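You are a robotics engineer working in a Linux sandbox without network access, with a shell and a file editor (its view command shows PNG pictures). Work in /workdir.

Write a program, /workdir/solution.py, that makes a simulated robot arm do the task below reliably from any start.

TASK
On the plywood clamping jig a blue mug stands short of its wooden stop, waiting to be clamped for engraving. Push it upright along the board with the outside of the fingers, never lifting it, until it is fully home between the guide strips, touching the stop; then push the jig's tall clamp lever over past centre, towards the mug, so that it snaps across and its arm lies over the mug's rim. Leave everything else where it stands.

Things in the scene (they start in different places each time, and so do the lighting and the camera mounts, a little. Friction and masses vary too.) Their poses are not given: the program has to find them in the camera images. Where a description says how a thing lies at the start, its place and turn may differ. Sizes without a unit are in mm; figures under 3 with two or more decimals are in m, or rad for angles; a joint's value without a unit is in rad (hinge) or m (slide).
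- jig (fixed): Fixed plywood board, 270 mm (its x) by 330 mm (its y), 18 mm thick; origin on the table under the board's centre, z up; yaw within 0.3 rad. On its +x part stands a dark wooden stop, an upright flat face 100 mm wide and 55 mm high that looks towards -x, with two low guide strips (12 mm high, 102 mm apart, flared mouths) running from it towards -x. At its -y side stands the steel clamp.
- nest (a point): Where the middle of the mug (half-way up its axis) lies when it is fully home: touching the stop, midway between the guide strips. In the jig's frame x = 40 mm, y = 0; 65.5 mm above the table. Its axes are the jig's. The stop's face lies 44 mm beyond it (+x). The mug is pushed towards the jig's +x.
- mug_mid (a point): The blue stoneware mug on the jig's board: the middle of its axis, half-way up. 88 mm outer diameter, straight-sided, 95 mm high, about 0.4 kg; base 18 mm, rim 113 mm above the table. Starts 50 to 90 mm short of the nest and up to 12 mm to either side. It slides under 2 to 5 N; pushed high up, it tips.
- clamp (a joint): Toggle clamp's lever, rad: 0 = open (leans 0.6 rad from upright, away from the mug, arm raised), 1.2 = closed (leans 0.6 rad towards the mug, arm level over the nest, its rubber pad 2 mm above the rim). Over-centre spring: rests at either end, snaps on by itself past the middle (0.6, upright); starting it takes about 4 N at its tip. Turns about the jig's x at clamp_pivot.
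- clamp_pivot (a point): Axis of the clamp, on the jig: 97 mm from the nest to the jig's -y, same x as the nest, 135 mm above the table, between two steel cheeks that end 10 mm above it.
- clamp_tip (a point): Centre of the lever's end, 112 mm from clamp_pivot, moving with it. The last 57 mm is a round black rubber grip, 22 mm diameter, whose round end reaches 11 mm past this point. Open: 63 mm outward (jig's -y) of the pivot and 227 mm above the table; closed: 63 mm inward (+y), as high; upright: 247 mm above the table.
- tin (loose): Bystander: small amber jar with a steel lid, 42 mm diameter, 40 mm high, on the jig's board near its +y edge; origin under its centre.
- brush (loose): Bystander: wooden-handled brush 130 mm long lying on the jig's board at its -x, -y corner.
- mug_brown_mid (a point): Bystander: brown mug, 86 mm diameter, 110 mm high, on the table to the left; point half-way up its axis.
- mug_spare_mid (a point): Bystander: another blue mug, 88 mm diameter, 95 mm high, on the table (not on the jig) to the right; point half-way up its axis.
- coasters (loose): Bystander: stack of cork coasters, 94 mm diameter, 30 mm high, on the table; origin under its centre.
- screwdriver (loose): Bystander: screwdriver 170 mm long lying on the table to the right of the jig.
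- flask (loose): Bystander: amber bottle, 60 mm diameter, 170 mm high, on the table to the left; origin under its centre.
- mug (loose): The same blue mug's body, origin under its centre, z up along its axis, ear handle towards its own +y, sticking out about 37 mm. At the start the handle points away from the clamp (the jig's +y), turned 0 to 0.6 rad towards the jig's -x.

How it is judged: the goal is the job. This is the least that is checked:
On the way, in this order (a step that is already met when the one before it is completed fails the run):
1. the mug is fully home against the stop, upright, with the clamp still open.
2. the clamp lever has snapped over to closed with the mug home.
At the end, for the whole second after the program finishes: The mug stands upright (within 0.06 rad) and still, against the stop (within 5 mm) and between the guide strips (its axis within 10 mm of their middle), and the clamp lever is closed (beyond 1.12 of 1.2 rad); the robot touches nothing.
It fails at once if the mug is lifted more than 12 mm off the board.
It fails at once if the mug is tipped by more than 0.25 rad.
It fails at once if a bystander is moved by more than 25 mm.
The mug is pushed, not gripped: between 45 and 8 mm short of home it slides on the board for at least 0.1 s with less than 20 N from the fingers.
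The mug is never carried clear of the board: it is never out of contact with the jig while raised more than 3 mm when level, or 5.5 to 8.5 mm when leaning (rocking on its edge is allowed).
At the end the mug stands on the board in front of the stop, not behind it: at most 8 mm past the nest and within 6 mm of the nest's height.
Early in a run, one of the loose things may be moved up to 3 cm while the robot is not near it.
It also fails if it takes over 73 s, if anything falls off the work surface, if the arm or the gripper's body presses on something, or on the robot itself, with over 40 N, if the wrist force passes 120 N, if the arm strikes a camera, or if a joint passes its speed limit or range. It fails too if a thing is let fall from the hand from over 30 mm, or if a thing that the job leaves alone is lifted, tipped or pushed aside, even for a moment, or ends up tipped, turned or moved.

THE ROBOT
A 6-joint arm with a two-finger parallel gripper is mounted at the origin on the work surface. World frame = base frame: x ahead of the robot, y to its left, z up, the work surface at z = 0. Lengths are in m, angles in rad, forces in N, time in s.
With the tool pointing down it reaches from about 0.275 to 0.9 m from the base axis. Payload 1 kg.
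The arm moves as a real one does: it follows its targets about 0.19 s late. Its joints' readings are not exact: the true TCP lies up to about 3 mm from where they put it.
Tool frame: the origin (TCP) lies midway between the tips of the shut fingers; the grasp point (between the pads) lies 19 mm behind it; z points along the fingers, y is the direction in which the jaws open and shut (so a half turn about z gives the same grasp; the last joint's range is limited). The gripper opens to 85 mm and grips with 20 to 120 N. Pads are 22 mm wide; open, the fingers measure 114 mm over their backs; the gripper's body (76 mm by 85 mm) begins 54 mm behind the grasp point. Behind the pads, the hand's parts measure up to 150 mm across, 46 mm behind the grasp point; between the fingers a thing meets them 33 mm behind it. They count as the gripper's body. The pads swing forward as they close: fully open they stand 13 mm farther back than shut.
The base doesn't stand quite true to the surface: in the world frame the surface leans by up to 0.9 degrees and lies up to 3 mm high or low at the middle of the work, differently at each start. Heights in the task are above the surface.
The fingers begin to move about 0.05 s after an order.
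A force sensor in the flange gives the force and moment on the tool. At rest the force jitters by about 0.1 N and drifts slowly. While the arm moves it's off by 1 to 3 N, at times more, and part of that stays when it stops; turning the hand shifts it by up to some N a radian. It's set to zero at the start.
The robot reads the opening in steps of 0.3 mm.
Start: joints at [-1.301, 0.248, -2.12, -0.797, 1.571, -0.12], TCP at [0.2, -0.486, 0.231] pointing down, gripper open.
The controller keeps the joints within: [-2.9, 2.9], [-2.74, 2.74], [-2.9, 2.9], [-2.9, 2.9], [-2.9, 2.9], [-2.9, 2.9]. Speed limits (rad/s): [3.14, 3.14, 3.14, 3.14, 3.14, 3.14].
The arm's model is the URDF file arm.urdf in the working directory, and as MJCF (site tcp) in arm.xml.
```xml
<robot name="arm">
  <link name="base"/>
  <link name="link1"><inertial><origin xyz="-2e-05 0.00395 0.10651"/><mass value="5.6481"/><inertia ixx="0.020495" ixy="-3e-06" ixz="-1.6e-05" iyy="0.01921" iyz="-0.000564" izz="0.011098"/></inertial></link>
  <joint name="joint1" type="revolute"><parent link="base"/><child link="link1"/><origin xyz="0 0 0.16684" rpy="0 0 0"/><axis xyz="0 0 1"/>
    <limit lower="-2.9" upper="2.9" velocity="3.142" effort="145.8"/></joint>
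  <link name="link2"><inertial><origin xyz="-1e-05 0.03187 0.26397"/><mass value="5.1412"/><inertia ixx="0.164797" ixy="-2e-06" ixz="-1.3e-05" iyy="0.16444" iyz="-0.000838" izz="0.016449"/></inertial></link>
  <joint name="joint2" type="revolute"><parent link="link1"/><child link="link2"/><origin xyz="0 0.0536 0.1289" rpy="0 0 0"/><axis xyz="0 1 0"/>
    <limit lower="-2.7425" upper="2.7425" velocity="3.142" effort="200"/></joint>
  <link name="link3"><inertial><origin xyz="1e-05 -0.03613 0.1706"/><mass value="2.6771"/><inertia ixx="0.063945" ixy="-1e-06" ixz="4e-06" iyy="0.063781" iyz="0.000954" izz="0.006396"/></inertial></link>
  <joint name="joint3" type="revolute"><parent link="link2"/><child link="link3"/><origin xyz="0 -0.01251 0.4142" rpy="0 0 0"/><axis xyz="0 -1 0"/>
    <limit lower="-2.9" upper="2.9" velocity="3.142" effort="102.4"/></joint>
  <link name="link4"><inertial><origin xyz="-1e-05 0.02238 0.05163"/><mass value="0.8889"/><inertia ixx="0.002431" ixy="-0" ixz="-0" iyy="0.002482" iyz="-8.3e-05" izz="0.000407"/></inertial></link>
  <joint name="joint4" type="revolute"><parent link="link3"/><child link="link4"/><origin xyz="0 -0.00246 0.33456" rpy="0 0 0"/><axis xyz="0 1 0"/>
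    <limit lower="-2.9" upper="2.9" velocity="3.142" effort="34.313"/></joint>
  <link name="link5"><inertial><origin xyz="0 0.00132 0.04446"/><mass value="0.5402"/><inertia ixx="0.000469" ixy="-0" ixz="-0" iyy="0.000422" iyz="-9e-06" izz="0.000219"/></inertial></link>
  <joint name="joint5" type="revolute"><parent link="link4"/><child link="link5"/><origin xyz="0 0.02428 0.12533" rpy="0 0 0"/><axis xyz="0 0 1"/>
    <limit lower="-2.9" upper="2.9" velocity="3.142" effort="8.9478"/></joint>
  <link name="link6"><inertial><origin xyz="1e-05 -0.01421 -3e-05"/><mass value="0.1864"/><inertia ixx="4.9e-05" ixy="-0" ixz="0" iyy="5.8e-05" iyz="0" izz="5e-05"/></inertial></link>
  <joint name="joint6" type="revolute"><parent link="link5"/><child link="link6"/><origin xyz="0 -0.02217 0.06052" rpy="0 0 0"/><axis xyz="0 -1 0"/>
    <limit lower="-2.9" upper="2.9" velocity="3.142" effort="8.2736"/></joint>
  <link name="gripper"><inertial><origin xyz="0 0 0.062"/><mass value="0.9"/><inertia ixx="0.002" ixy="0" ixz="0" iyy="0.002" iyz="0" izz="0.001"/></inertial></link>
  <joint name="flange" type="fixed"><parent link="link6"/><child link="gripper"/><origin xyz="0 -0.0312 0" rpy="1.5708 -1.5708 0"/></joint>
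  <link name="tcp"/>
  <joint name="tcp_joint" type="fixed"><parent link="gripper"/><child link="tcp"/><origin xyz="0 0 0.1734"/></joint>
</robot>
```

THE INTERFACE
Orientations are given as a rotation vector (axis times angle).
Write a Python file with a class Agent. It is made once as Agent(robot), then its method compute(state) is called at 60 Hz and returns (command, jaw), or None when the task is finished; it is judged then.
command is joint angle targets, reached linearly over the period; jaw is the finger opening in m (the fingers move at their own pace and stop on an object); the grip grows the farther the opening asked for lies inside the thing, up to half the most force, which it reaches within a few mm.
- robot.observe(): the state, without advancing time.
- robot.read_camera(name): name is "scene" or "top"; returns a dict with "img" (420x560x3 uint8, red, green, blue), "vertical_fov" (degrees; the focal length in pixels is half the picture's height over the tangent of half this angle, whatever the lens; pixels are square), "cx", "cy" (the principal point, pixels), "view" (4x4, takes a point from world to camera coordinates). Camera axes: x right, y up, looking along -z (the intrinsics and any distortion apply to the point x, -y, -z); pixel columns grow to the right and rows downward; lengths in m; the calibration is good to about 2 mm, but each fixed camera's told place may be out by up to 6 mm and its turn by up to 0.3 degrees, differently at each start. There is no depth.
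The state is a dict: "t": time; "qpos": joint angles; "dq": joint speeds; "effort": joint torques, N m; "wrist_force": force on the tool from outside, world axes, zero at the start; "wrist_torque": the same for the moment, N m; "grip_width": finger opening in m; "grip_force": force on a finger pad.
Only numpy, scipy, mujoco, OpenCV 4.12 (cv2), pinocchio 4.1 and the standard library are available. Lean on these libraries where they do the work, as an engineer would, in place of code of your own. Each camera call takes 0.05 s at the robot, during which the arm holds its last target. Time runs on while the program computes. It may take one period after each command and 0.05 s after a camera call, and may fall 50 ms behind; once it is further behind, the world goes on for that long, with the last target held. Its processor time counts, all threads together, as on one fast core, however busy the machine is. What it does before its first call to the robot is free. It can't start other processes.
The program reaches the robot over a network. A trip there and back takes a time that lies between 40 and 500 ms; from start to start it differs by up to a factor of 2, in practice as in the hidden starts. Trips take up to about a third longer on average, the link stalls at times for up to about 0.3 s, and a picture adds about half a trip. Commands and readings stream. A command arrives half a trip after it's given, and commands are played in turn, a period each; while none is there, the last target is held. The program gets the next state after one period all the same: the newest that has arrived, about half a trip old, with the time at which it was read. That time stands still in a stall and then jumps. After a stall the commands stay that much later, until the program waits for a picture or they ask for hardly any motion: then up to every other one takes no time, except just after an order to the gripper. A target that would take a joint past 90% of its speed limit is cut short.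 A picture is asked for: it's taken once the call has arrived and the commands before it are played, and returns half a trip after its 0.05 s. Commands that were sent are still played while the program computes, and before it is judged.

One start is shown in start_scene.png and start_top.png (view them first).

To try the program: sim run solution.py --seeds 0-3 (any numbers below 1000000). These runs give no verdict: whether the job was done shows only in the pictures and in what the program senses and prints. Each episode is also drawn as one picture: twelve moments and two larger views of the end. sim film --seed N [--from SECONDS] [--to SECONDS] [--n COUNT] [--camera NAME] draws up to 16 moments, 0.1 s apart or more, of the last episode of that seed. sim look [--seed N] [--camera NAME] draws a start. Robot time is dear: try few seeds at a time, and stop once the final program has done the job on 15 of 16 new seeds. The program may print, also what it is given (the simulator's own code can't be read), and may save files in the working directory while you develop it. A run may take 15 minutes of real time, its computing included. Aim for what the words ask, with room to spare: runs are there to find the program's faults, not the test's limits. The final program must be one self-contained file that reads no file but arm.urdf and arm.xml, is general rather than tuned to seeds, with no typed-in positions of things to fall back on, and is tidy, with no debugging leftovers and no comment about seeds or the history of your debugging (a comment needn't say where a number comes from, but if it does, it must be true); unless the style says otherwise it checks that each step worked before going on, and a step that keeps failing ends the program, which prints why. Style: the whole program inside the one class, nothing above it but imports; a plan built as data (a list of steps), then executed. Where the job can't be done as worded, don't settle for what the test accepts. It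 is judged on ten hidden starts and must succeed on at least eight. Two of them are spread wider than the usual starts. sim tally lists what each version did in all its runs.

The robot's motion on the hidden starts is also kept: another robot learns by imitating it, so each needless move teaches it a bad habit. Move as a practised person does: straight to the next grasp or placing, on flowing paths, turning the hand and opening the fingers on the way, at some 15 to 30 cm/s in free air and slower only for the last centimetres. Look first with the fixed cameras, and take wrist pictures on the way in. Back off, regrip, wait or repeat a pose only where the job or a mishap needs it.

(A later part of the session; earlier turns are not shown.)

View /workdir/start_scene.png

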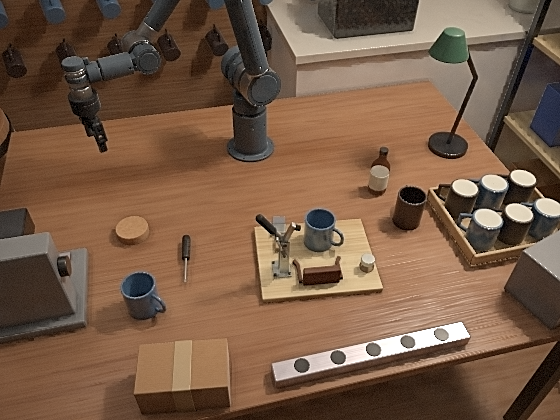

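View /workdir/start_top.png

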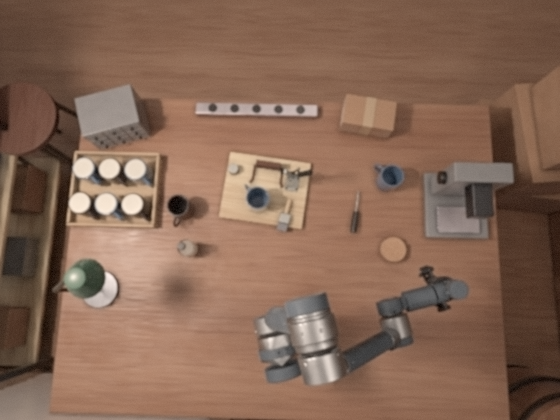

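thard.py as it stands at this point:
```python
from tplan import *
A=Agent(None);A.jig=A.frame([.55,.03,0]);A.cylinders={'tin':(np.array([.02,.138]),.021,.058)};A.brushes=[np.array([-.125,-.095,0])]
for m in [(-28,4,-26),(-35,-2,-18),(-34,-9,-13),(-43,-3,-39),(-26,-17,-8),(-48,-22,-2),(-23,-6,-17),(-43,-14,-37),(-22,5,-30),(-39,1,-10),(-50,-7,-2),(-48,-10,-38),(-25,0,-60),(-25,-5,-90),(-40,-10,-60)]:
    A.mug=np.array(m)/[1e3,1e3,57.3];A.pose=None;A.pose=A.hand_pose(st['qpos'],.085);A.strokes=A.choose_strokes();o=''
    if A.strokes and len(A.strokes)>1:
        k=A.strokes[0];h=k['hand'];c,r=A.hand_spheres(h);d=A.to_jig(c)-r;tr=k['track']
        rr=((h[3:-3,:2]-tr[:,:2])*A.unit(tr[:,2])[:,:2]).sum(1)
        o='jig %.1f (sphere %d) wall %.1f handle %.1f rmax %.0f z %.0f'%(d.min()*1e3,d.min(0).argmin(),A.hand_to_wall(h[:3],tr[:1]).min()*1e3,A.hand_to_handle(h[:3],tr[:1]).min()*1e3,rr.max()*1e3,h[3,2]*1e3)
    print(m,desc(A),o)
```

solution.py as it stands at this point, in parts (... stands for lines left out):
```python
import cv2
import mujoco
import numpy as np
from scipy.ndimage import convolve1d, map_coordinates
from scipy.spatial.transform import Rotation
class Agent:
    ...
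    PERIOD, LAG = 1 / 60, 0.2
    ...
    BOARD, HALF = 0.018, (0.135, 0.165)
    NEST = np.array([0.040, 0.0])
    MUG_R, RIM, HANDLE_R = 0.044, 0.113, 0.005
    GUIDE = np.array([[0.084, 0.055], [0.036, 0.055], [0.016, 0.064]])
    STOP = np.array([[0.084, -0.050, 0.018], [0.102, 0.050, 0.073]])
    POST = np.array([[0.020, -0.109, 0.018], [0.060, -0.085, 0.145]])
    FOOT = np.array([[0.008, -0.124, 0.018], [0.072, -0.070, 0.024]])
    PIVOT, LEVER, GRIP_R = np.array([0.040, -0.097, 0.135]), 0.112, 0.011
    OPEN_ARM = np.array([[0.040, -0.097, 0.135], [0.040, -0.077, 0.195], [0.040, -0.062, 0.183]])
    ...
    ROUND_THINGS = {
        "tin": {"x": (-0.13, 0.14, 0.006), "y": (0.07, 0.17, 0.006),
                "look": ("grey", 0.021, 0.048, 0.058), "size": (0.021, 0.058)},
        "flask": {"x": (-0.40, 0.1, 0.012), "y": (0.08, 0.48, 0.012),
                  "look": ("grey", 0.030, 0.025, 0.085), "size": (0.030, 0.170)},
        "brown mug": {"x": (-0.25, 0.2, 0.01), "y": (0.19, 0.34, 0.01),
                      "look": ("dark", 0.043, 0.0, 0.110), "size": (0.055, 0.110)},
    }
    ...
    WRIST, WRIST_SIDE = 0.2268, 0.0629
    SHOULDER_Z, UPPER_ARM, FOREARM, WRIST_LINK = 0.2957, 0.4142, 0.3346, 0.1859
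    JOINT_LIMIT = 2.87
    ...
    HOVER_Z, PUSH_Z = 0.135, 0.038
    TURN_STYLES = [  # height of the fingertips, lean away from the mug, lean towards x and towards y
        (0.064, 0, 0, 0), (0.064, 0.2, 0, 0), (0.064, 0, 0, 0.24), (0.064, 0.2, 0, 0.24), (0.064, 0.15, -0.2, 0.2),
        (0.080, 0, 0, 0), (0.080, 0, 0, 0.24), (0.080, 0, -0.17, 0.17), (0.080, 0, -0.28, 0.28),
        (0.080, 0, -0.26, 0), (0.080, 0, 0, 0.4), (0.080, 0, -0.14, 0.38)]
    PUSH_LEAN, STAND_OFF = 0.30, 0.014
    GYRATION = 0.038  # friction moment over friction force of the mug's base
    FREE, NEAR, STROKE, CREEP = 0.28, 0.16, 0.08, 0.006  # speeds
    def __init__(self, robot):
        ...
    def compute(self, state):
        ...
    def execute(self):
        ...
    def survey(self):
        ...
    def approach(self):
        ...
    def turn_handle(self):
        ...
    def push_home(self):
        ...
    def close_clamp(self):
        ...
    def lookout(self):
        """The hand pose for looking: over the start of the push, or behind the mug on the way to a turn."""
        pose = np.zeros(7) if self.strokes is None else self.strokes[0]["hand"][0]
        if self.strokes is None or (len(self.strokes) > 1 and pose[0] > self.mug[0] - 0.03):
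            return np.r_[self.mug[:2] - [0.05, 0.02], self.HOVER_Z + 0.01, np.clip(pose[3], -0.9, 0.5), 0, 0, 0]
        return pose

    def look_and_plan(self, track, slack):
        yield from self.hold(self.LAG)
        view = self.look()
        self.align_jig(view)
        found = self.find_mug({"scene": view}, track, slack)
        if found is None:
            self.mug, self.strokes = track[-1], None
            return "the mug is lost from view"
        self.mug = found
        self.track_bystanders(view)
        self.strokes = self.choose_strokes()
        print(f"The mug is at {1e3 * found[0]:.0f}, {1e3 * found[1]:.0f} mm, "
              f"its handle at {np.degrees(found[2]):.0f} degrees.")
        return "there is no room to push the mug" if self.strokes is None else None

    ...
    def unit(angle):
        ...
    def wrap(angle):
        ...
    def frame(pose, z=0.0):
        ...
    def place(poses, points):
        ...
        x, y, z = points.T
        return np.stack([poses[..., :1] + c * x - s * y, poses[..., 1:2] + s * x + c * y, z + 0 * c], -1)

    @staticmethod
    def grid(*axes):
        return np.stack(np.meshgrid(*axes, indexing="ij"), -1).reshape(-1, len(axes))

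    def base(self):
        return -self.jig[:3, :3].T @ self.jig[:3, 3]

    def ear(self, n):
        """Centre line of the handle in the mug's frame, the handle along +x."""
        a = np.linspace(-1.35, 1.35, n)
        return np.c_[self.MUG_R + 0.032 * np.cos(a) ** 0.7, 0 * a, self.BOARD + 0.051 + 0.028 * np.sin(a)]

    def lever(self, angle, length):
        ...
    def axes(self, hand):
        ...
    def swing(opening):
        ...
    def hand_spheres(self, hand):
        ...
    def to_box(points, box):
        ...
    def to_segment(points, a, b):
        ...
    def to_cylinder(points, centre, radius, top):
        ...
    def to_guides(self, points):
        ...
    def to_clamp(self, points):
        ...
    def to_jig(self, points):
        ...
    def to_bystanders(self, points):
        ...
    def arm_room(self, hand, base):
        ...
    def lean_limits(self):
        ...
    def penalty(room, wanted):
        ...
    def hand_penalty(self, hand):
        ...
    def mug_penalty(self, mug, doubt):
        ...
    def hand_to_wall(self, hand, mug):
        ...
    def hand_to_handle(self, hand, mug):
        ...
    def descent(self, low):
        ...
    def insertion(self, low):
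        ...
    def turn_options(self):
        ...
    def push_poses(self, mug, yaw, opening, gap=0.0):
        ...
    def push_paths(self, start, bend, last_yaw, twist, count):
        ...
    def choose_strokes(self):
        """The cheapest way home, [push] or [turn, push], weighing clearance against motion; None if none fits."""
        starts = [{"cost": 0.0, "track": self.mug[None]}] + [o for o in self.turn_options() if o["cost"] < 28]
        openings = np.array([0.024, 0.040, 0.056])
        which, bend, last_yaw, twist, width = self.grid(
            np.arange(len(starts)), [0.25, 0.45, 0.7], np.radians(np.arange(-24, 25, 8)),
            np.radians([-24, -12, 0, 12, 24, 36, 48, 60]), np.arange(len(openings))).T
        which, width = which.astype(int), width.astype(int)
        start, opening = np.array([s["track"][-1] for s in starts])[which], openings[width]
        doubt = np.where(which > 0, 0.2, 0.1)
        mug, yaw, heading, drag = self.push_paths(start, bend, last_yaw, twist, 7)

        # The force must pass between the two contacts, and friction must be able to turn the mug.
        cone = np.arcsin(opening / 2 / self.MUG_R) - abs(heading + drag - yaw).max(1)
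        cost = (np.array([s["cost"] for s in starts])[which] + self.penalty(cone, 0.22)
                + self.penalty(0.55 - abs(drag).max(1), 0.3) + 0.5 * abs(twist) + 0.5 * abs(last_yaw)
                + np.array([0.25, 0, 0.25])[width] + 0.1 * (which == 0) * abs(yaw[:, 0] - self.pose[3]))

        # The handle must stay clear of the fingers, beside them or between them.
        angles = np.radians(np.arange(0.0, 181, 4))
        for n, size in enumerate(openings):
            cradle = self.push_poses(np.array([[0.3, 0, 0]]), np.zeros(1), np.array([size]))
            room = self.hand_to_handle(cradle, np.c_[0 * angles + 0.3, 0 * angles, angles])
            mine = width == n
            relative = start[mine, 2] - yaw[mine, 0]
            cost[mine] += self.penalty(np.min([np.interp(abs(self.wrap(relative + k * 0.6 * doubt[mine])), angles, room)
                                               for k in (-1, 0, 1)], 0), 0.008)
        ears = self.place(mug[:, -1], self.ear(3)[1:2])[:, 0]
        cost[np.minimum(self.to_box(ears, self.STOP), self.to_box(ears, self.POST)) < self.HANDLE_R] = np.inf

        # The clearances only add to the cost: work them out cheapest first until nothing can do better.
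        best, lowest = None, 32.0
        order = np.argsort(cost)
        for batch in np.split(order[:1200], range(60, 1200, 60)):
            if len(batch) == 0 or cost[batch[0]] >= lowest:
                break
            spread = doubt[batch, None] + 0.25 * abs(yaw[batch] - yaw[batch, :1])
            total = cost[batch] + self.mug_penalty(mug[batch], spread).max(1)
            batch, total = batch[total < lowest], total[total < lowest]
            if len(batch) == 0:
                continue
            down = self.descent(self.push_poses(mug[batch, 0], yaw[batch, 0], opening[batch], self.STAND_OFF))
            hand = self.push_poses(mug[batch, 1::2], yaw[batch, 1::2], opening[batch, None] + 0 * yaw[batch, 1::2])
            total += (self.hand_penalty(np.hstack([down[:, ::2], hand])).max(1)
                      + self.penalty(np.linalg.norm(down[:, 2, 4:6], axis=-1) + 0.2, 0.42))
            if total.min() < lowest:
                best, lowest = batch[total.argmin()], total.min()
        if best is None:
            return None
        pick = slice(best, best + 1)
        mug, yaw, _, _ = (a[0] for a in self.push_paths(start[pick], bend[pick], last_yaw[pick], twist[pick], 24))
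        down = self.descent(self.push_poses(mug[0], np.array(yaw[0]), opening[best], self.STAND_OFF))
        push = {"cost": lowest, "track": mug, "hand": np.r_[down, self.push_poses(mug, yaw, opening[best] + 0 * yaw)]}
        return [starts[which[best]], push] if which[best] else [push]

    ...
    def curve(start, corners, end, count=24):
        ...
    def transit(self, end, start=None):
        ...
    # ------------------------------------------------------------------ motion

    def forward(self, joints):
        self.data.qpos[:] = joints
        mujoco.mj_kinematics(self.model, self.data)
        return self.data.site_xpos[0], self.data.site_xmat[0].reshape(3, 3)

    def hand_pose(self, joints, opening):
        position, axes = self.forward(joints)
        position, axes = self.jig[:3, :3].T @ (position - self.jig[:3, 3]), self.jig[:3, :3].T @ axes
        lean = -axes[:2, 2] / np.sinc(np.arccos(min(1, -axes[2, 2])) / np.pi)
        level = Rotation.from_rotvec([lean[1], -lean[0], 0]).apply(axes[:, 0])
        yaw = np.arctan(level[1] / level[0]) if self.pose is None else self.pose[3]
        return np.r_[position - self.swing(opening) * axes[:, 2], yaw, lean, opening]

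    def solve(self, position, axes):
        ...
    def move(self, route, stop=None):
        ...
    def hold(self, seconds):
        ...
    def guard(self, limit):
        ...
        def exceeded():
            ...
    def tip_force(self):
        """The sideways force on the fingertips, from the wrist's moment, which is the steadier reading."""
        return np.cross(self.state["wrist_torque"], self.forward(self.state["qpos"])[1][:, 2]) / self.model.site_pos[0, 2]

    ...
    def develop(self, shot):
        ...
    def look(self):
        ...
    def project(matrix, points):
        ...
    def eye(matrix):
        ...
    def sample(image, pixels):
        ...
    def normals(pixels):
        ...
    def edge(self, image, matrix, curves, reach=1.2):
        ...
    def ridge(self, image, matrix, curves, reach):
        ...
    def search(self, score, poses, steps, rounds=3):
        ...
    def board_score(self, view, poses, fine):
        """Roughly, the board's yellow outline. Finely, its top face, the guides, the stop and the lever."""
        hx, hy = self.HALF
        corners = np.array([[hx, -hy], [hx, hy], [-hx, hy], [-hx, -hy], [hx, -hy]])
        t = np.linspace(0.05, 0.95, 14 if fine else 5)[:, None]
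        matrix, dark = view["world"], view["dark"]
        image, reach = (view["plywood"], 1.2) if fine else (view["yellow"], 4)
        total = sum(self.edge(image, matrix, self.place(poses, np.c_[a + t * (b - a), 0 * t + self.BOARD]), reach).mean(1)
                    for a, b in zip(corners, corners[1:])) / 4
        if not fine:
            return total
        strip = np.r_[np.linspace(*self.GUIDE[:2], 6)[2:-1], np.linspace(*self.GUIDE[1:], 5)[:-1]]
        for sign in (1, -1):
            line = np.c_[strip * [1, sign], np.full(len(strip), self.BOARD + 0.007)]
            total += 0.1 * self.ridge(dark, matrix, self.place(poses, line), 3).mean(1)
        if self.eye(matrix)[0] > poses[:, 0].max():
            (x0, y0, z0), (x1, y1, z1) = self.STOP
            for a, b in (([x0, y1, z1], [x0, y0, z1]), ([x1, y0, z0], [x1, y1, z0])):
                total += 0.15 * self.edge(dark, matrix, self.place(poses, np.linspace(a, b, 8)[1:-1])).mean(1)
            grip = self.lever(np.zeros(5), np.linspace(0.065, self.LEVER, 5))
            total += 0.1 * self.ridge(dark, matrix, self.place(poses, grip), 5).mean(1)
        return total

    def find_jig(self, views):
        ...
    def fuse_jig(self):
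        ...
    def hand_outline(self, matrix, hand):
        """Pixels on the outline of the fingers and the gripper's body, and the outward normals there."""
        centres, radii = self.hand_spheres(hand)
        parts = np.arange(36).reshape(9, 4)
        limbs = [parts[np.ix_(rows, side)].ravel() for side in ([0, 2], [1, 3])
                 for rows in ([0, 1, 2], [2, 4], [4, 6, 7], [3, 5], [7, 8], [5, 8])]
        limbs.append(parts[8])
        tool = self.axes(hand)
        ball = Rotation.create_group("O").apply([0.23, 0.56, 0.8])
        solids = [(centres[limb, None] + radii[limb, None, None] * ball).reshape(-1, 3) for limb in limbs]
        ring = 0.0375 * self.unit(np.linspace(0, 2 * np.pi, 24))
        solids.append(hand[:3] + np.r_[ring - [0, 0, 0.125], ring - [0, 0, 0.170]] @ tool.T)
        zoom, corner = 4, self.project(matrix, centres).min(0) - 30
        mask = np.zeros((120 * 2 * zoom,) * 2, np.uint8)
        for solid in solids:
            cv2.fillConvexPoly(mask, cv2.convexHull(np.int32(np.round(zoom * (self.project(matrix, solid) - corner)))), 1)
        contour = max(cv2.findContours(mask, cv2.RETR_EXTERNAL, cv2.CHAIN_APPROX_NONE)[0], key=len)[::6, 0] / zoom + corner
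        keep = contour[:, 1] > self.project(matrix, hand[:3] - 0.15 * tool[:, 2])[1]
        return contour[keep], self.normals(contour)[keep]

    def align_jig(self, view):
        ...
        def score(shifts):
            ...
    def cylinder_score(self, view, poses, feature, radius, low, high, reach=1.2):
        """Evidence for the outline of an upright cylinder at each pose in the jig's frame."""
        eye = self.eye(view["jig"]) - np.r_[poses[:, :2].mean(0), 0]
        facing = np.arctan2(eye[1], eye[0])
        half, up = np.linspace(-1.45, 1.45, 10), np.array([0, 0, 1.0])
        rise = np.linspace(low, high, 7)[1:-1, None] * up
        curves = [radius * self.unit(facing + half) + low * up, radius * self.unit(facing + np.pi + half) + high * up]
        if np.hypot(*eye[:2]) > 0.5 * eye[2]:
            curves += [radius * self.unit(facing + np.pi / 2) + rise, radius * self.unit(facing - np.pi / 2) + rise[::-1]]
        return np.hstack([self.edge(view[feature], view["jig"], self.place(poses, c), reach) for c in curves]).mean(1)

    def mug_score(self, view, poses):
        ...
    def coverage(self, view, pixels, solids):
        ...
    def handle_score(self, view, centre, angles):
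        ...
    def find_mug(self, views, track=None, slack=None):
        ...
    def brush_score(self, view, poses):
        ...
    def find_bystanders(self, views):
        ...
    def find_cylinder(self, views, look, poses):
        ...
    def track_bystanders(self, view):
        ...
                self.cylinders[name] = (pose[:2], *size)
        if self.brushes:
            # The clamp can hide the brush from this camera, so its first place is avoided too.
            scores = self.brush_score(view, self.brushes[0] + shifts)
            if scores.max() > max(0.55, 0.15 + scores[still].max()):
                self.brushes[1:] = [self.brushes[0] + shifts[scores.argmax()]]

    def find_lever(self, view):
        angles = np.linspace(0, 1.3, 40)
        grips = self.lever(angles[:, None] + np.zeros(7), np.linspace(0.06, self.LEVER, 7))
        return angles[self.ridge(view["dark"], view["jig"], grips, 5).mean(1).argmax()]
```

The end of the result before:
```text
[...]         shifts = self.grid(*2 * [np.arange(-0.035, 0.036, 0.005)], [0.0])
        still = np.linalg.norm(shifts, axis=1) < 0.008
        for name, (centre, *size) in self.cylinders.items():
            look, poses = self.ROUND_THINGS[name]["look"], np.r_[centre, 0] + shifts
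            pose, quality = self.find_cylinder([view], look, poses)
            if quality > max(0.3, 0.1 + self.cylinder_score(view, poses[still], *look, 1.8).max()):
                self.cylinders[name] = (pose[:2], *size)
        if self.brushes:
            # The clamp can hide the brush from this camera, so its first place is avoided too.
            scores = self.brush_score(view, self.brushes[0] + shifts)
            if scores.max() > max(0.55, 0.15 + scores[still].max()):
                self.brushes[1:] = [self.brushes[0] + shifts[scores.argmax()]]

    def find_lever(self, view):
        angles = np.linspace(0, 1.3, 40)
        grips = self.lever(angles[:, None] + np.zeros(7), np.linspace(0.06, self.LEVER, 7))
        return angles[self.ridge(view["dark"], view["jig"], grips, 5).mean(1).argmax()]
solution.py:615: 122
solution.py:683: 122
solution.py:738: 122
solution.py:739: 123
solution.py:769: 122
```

```bash
cd /workdir; python - <<'E'
s=open('solution.py').read()
def rep(a,b,n=1):
    global s
    assert a in s,a
    s=s.replace(a,b)
rep('''        return np.cross(self.state["wrist_torque"], self.forward(self.state["qpos"])[1][:, 2]) / self.model.site_pos[0, 2]''','''        _, axes = self.forward(self.state["qpos"])
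        return np.cross(self.state["wrist_torque"], axes[:, 2]) / self.model.site_pos[0, 2]''')
rep('''        total = sum(self.edge(image, matrix, self.place(poses, np.c_[a + t * (b - a), 0 * t + self.BOARD]), reach).mean(1)
                    for a, b in zip(corners, corners[1:])) / 4
''','''        sides = [np.c_[a + t * (b - a), 0 * t + self.BOARD] for a, b in zip(corners, corners[1:])]
        total = sum(self.edge(image, matrix, self.place(poses, side), reach).mean(1) for side in sides) / 4
''')
rep('''            cv2.fillConvexPoly(mask, cv2.convexHull(np.int32(np.round(zoom * (self.project(matrix, solid) - corner)))), 1)
        contour = max(cv2.findContours(mask, cv2.RETR_EXTERNAL, cv2.CHAIN_APPROX_NONE)[0], key=len)[::6, 0] / zoom + corner
''','''            drawn = np.round(zoom * (self.project(matrix, solid) - corner))
            cv2.fillConvexPoly(mask, cv2.convexHull(np.int32(drawn)), 1)
        contours, _ = cv2.findContours(mask, cv2.RETR_EXTERNAL, cv2.CHAIN_APPROX_NONE)
        contour = max(contours, key=len)[::6, 0] / zoom + corner
''')
rep("(120 * 2 * zoom,) * 2","(240 * zoom, 240 * zoom)")
rep('''            curves += [radius * self.unit(facing + np.pi / 2) + rise, radius * self.unit(facing - np.pi / 2) + rise[::-1]]''','''            flank = radius * self.unit(facing + np.pi / 2)
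            curves += [rise + flank, rise[::-1] - flank]''')
rep("    def hand_pose(self, joints, opening):\n",'    def hand_pose(self, joints, opening):\n        """The hand pose at some joint angles. Once the hand is under way, its yaw is taken as commanded."""\n')
rep("    def base(self):\n",'    def base(self):\n        """The robot\'s base in the jig\'s frame."""\n')
rep("    def look_and_plan(self, track, slack):\n",'    def look_and_plan(self, track, slack):\n        """Let the arm catch up, measure the hand and the mug against the jig, and choose the strokes anew."""\n')
rep("    def find_lever(self, view):\n",'    def find_lever(self, view):\n        """The lever\'s angle, from its black grip."""\n')
rep("        limbs = [parts","        # Each link is the hull of some of the hand's spheres.\n        limbs = [parts")
rep("            cradle = self.push_poses(np.array([[0.3, 0, 0]]), np.zeros(1), np.array([size]))\n            room = self.hand_to_handle(cradle, np.c_[0 * angles + 0.3, 0 * angles, angles])","            cradle = self.push_poses(far[None], np.zeros(1), np.array([size]))\n            room = self.hand_to_handle(cradle, far + np.outer(angles, [0, 0, 1]))")
rep("        angles = np.radians(np.arange(0.0, 181, 4))\n","        angles, far = np.radians(np.arange(0.0, 181, 4)), np.array([0.3, 0, 0])  # far enough out for the full lean\n")
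open('solution.py','w').write(s)
E
awk 'length>120{print FILENAME":"FNR": "length}' solution.py; python thard.py | sed -n 8p | cut -c1-220; sim run solution.py --seeds 100-107
```

```text
(-43, -14, -37) cost 8.1 | push yaw 8->-16 w40 lean 0.30 end -73 | turn -12 cost 4.8 to [-46. -17. -49.] cross 0 lean [-0.14  0.38] jig 9.3 (sphere 36) wall 10.1 handle 14.3 rmax 75 z 80
seed 100: ran (20.73 s, 0.4 s of it while the program computed)
  peaks (forces smoothed over 0.04 s; joint_speed as a share of its limit): {'wrist_N': 15.99, 'joint_speed': 0.6}
  printed:
    The mug is at -44, 42 mm, its handle at -52 degrees.
    The mug is at -69, 42 mm, its handle at -134 degrees.
    Pushed: the mug is seen -1.5, -2.5 mm from the nest; the hand stopped -1.9 mm from where the stop was expected.
    The lever is seen at 1.20 rad.
    The mug is home and the clamp is closed.
seed 101: ran (17.18 s, 0.4 s of it while the program computed)
  peaks (forces smoothed over 0.04 s; joint_speed as a share of its limit): {'wrist_N': 65.54, 'joint_speed': 0.71}
  printed:
    The mug is at -40, 13 mm, its handle at 144 degrees.
    Pushed: the mug is seen -25.0, -1.5 mm from the nest; the hand stopped -78.5 mm from where the stop was expected.
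    push the mug home: the mug is not against the stop
    The mug is at 14, -1 mm, its handle at 162 degrees.
    Pushed: the mug is seen -0.5, -3.5 mm from the nest; the hand stopped -1.6 mm from where the stop was expected.
    The lever is seen at 1.27 rad.
    The mug is home and the clamp is closed.
seed 102: ran (13.01 s, 0.21 s of it while the program computed)
  peaks (forces smoothed over 0.04 s; joint_speed as a share of its limit): {'wrist_N': 20.14, 'joint_speed': 0.63}
  printed:
    The mug is at -38, -6 mm, its handle at 102 degrees.
    Pushed: the mug is seen -0.5, +0.5 mm from the nest; the hand stopped -5.2 mm from where the stop was expected.
    The lever is seen at 1.20 rad.
    The mug is home and the clamp is closed.
seed 103: ran (14.32 s, 0.36 s of it while the program computed)
  peaks (forces smoothed over 0.04 s; joint_speed as a share of its limit): {'wrist_N': 21.01, 'joint_speed': 0.62}
  printed:
    The mug is at -35, 0 mm, its handle at 94 degrees.
    Pushed: the mug is seen +2.0, -3.0 mm from the nest; the hand stopped -2.1 mm from where the stop was expected.
    The lever is seen at 1.20 rad.
    The mug is home and the clamp is closed.
seed 104: ran (15.32 s, 0.2 s of it while the program computed)
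  peaks (forces smoothed over 0.04 s; joint_speed as a share of its limit): {'wrist_N': 14.83, 'joint_speed': 0.45}
  printed:
    The mug is at -72, 33 mm, its handle at 90 degrees.
    Pushed: the mug is seen +2.0, -1.0 mm from the nest; the hand stopped +2.0 mm from where the stop was expected.
    The lever is seen at 1.20 rad.
    The mug is home and the clamp is closed.
seed 105: ran (15.33 s, 0.28 s of it while the program computed)
  peaks (forces smoothed over 0.04 s; joint_speed as a share of its limit): {'wrist_N': 16.19, 'joint_speed': 0.52}
  printed:
    The mug is at -50, -4 mm, its handle at 48 degrees.
    Pushed: the mug is seen +0.0, +2.5 mm from the nest; the hand stopped -0.1 mm from where the stop was expected.
    The lever is seen at 1.17 rad.
    The mug is home and the clamp is closed.
seed 106: ran (14.87 s, 0.21 s of it while the program computed)
  peaks (forces smoothed over 0.04 s; joint_speed as a share of its limit): {'wrist_N': 19.95, 'joint_speed': 0.43}
  printed:
    The mug is at -70, 15 mm, its handle at 88 degrees.
    Pushed: the mug is seen -1.5, -1.5 mm from the nest; the hand stopped -0.3 mm from where the stop was expected.
    The lever is seen at 1.17 rad.
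    The mug is home and the clamp is closed.
seed 107: ran (21.29 s, 0.37 s of it while the program computed)
  peaks (forces smoothed over 0.04 s; joint_speed as a share of its limit): {'wrist_N': 16.27, 'joint_speed': 0.64}
  printed:
    The mug is at -54, 28 mm, its handle at -12 degrees.
    The mug is at -78, 10 mm, its handle at -122 degrees.
    Pushed: the mug is seen +0.5, -2.5 mm from the nest; the hand stopped -1.4 mm from where the stop was expected.
    The lever is seen at 1.23 rad.
    The mug is home and the clamp is closed.
seed 100 drawn, picture: /workdir/pics/film_33_100.png
seed 101 drawn, picture: /workdir/pics/film_33_101.png
seed 102 drawn, picture: /workdir/pics/film_33_102.png
seed 103 drawn, picture: /workdir/pics/film_33_103.png
seed 104 drawn, picture: /workdir/pics/film_33_104.png
seed 105 drawn, picture: /workdir/pics/film_33_105.png
seed 106 drawn, picture: /workdir/pics/film_33_106.png
seed 107 drawn, picture: /workdir/pics/film_33_107.png
8 run
```

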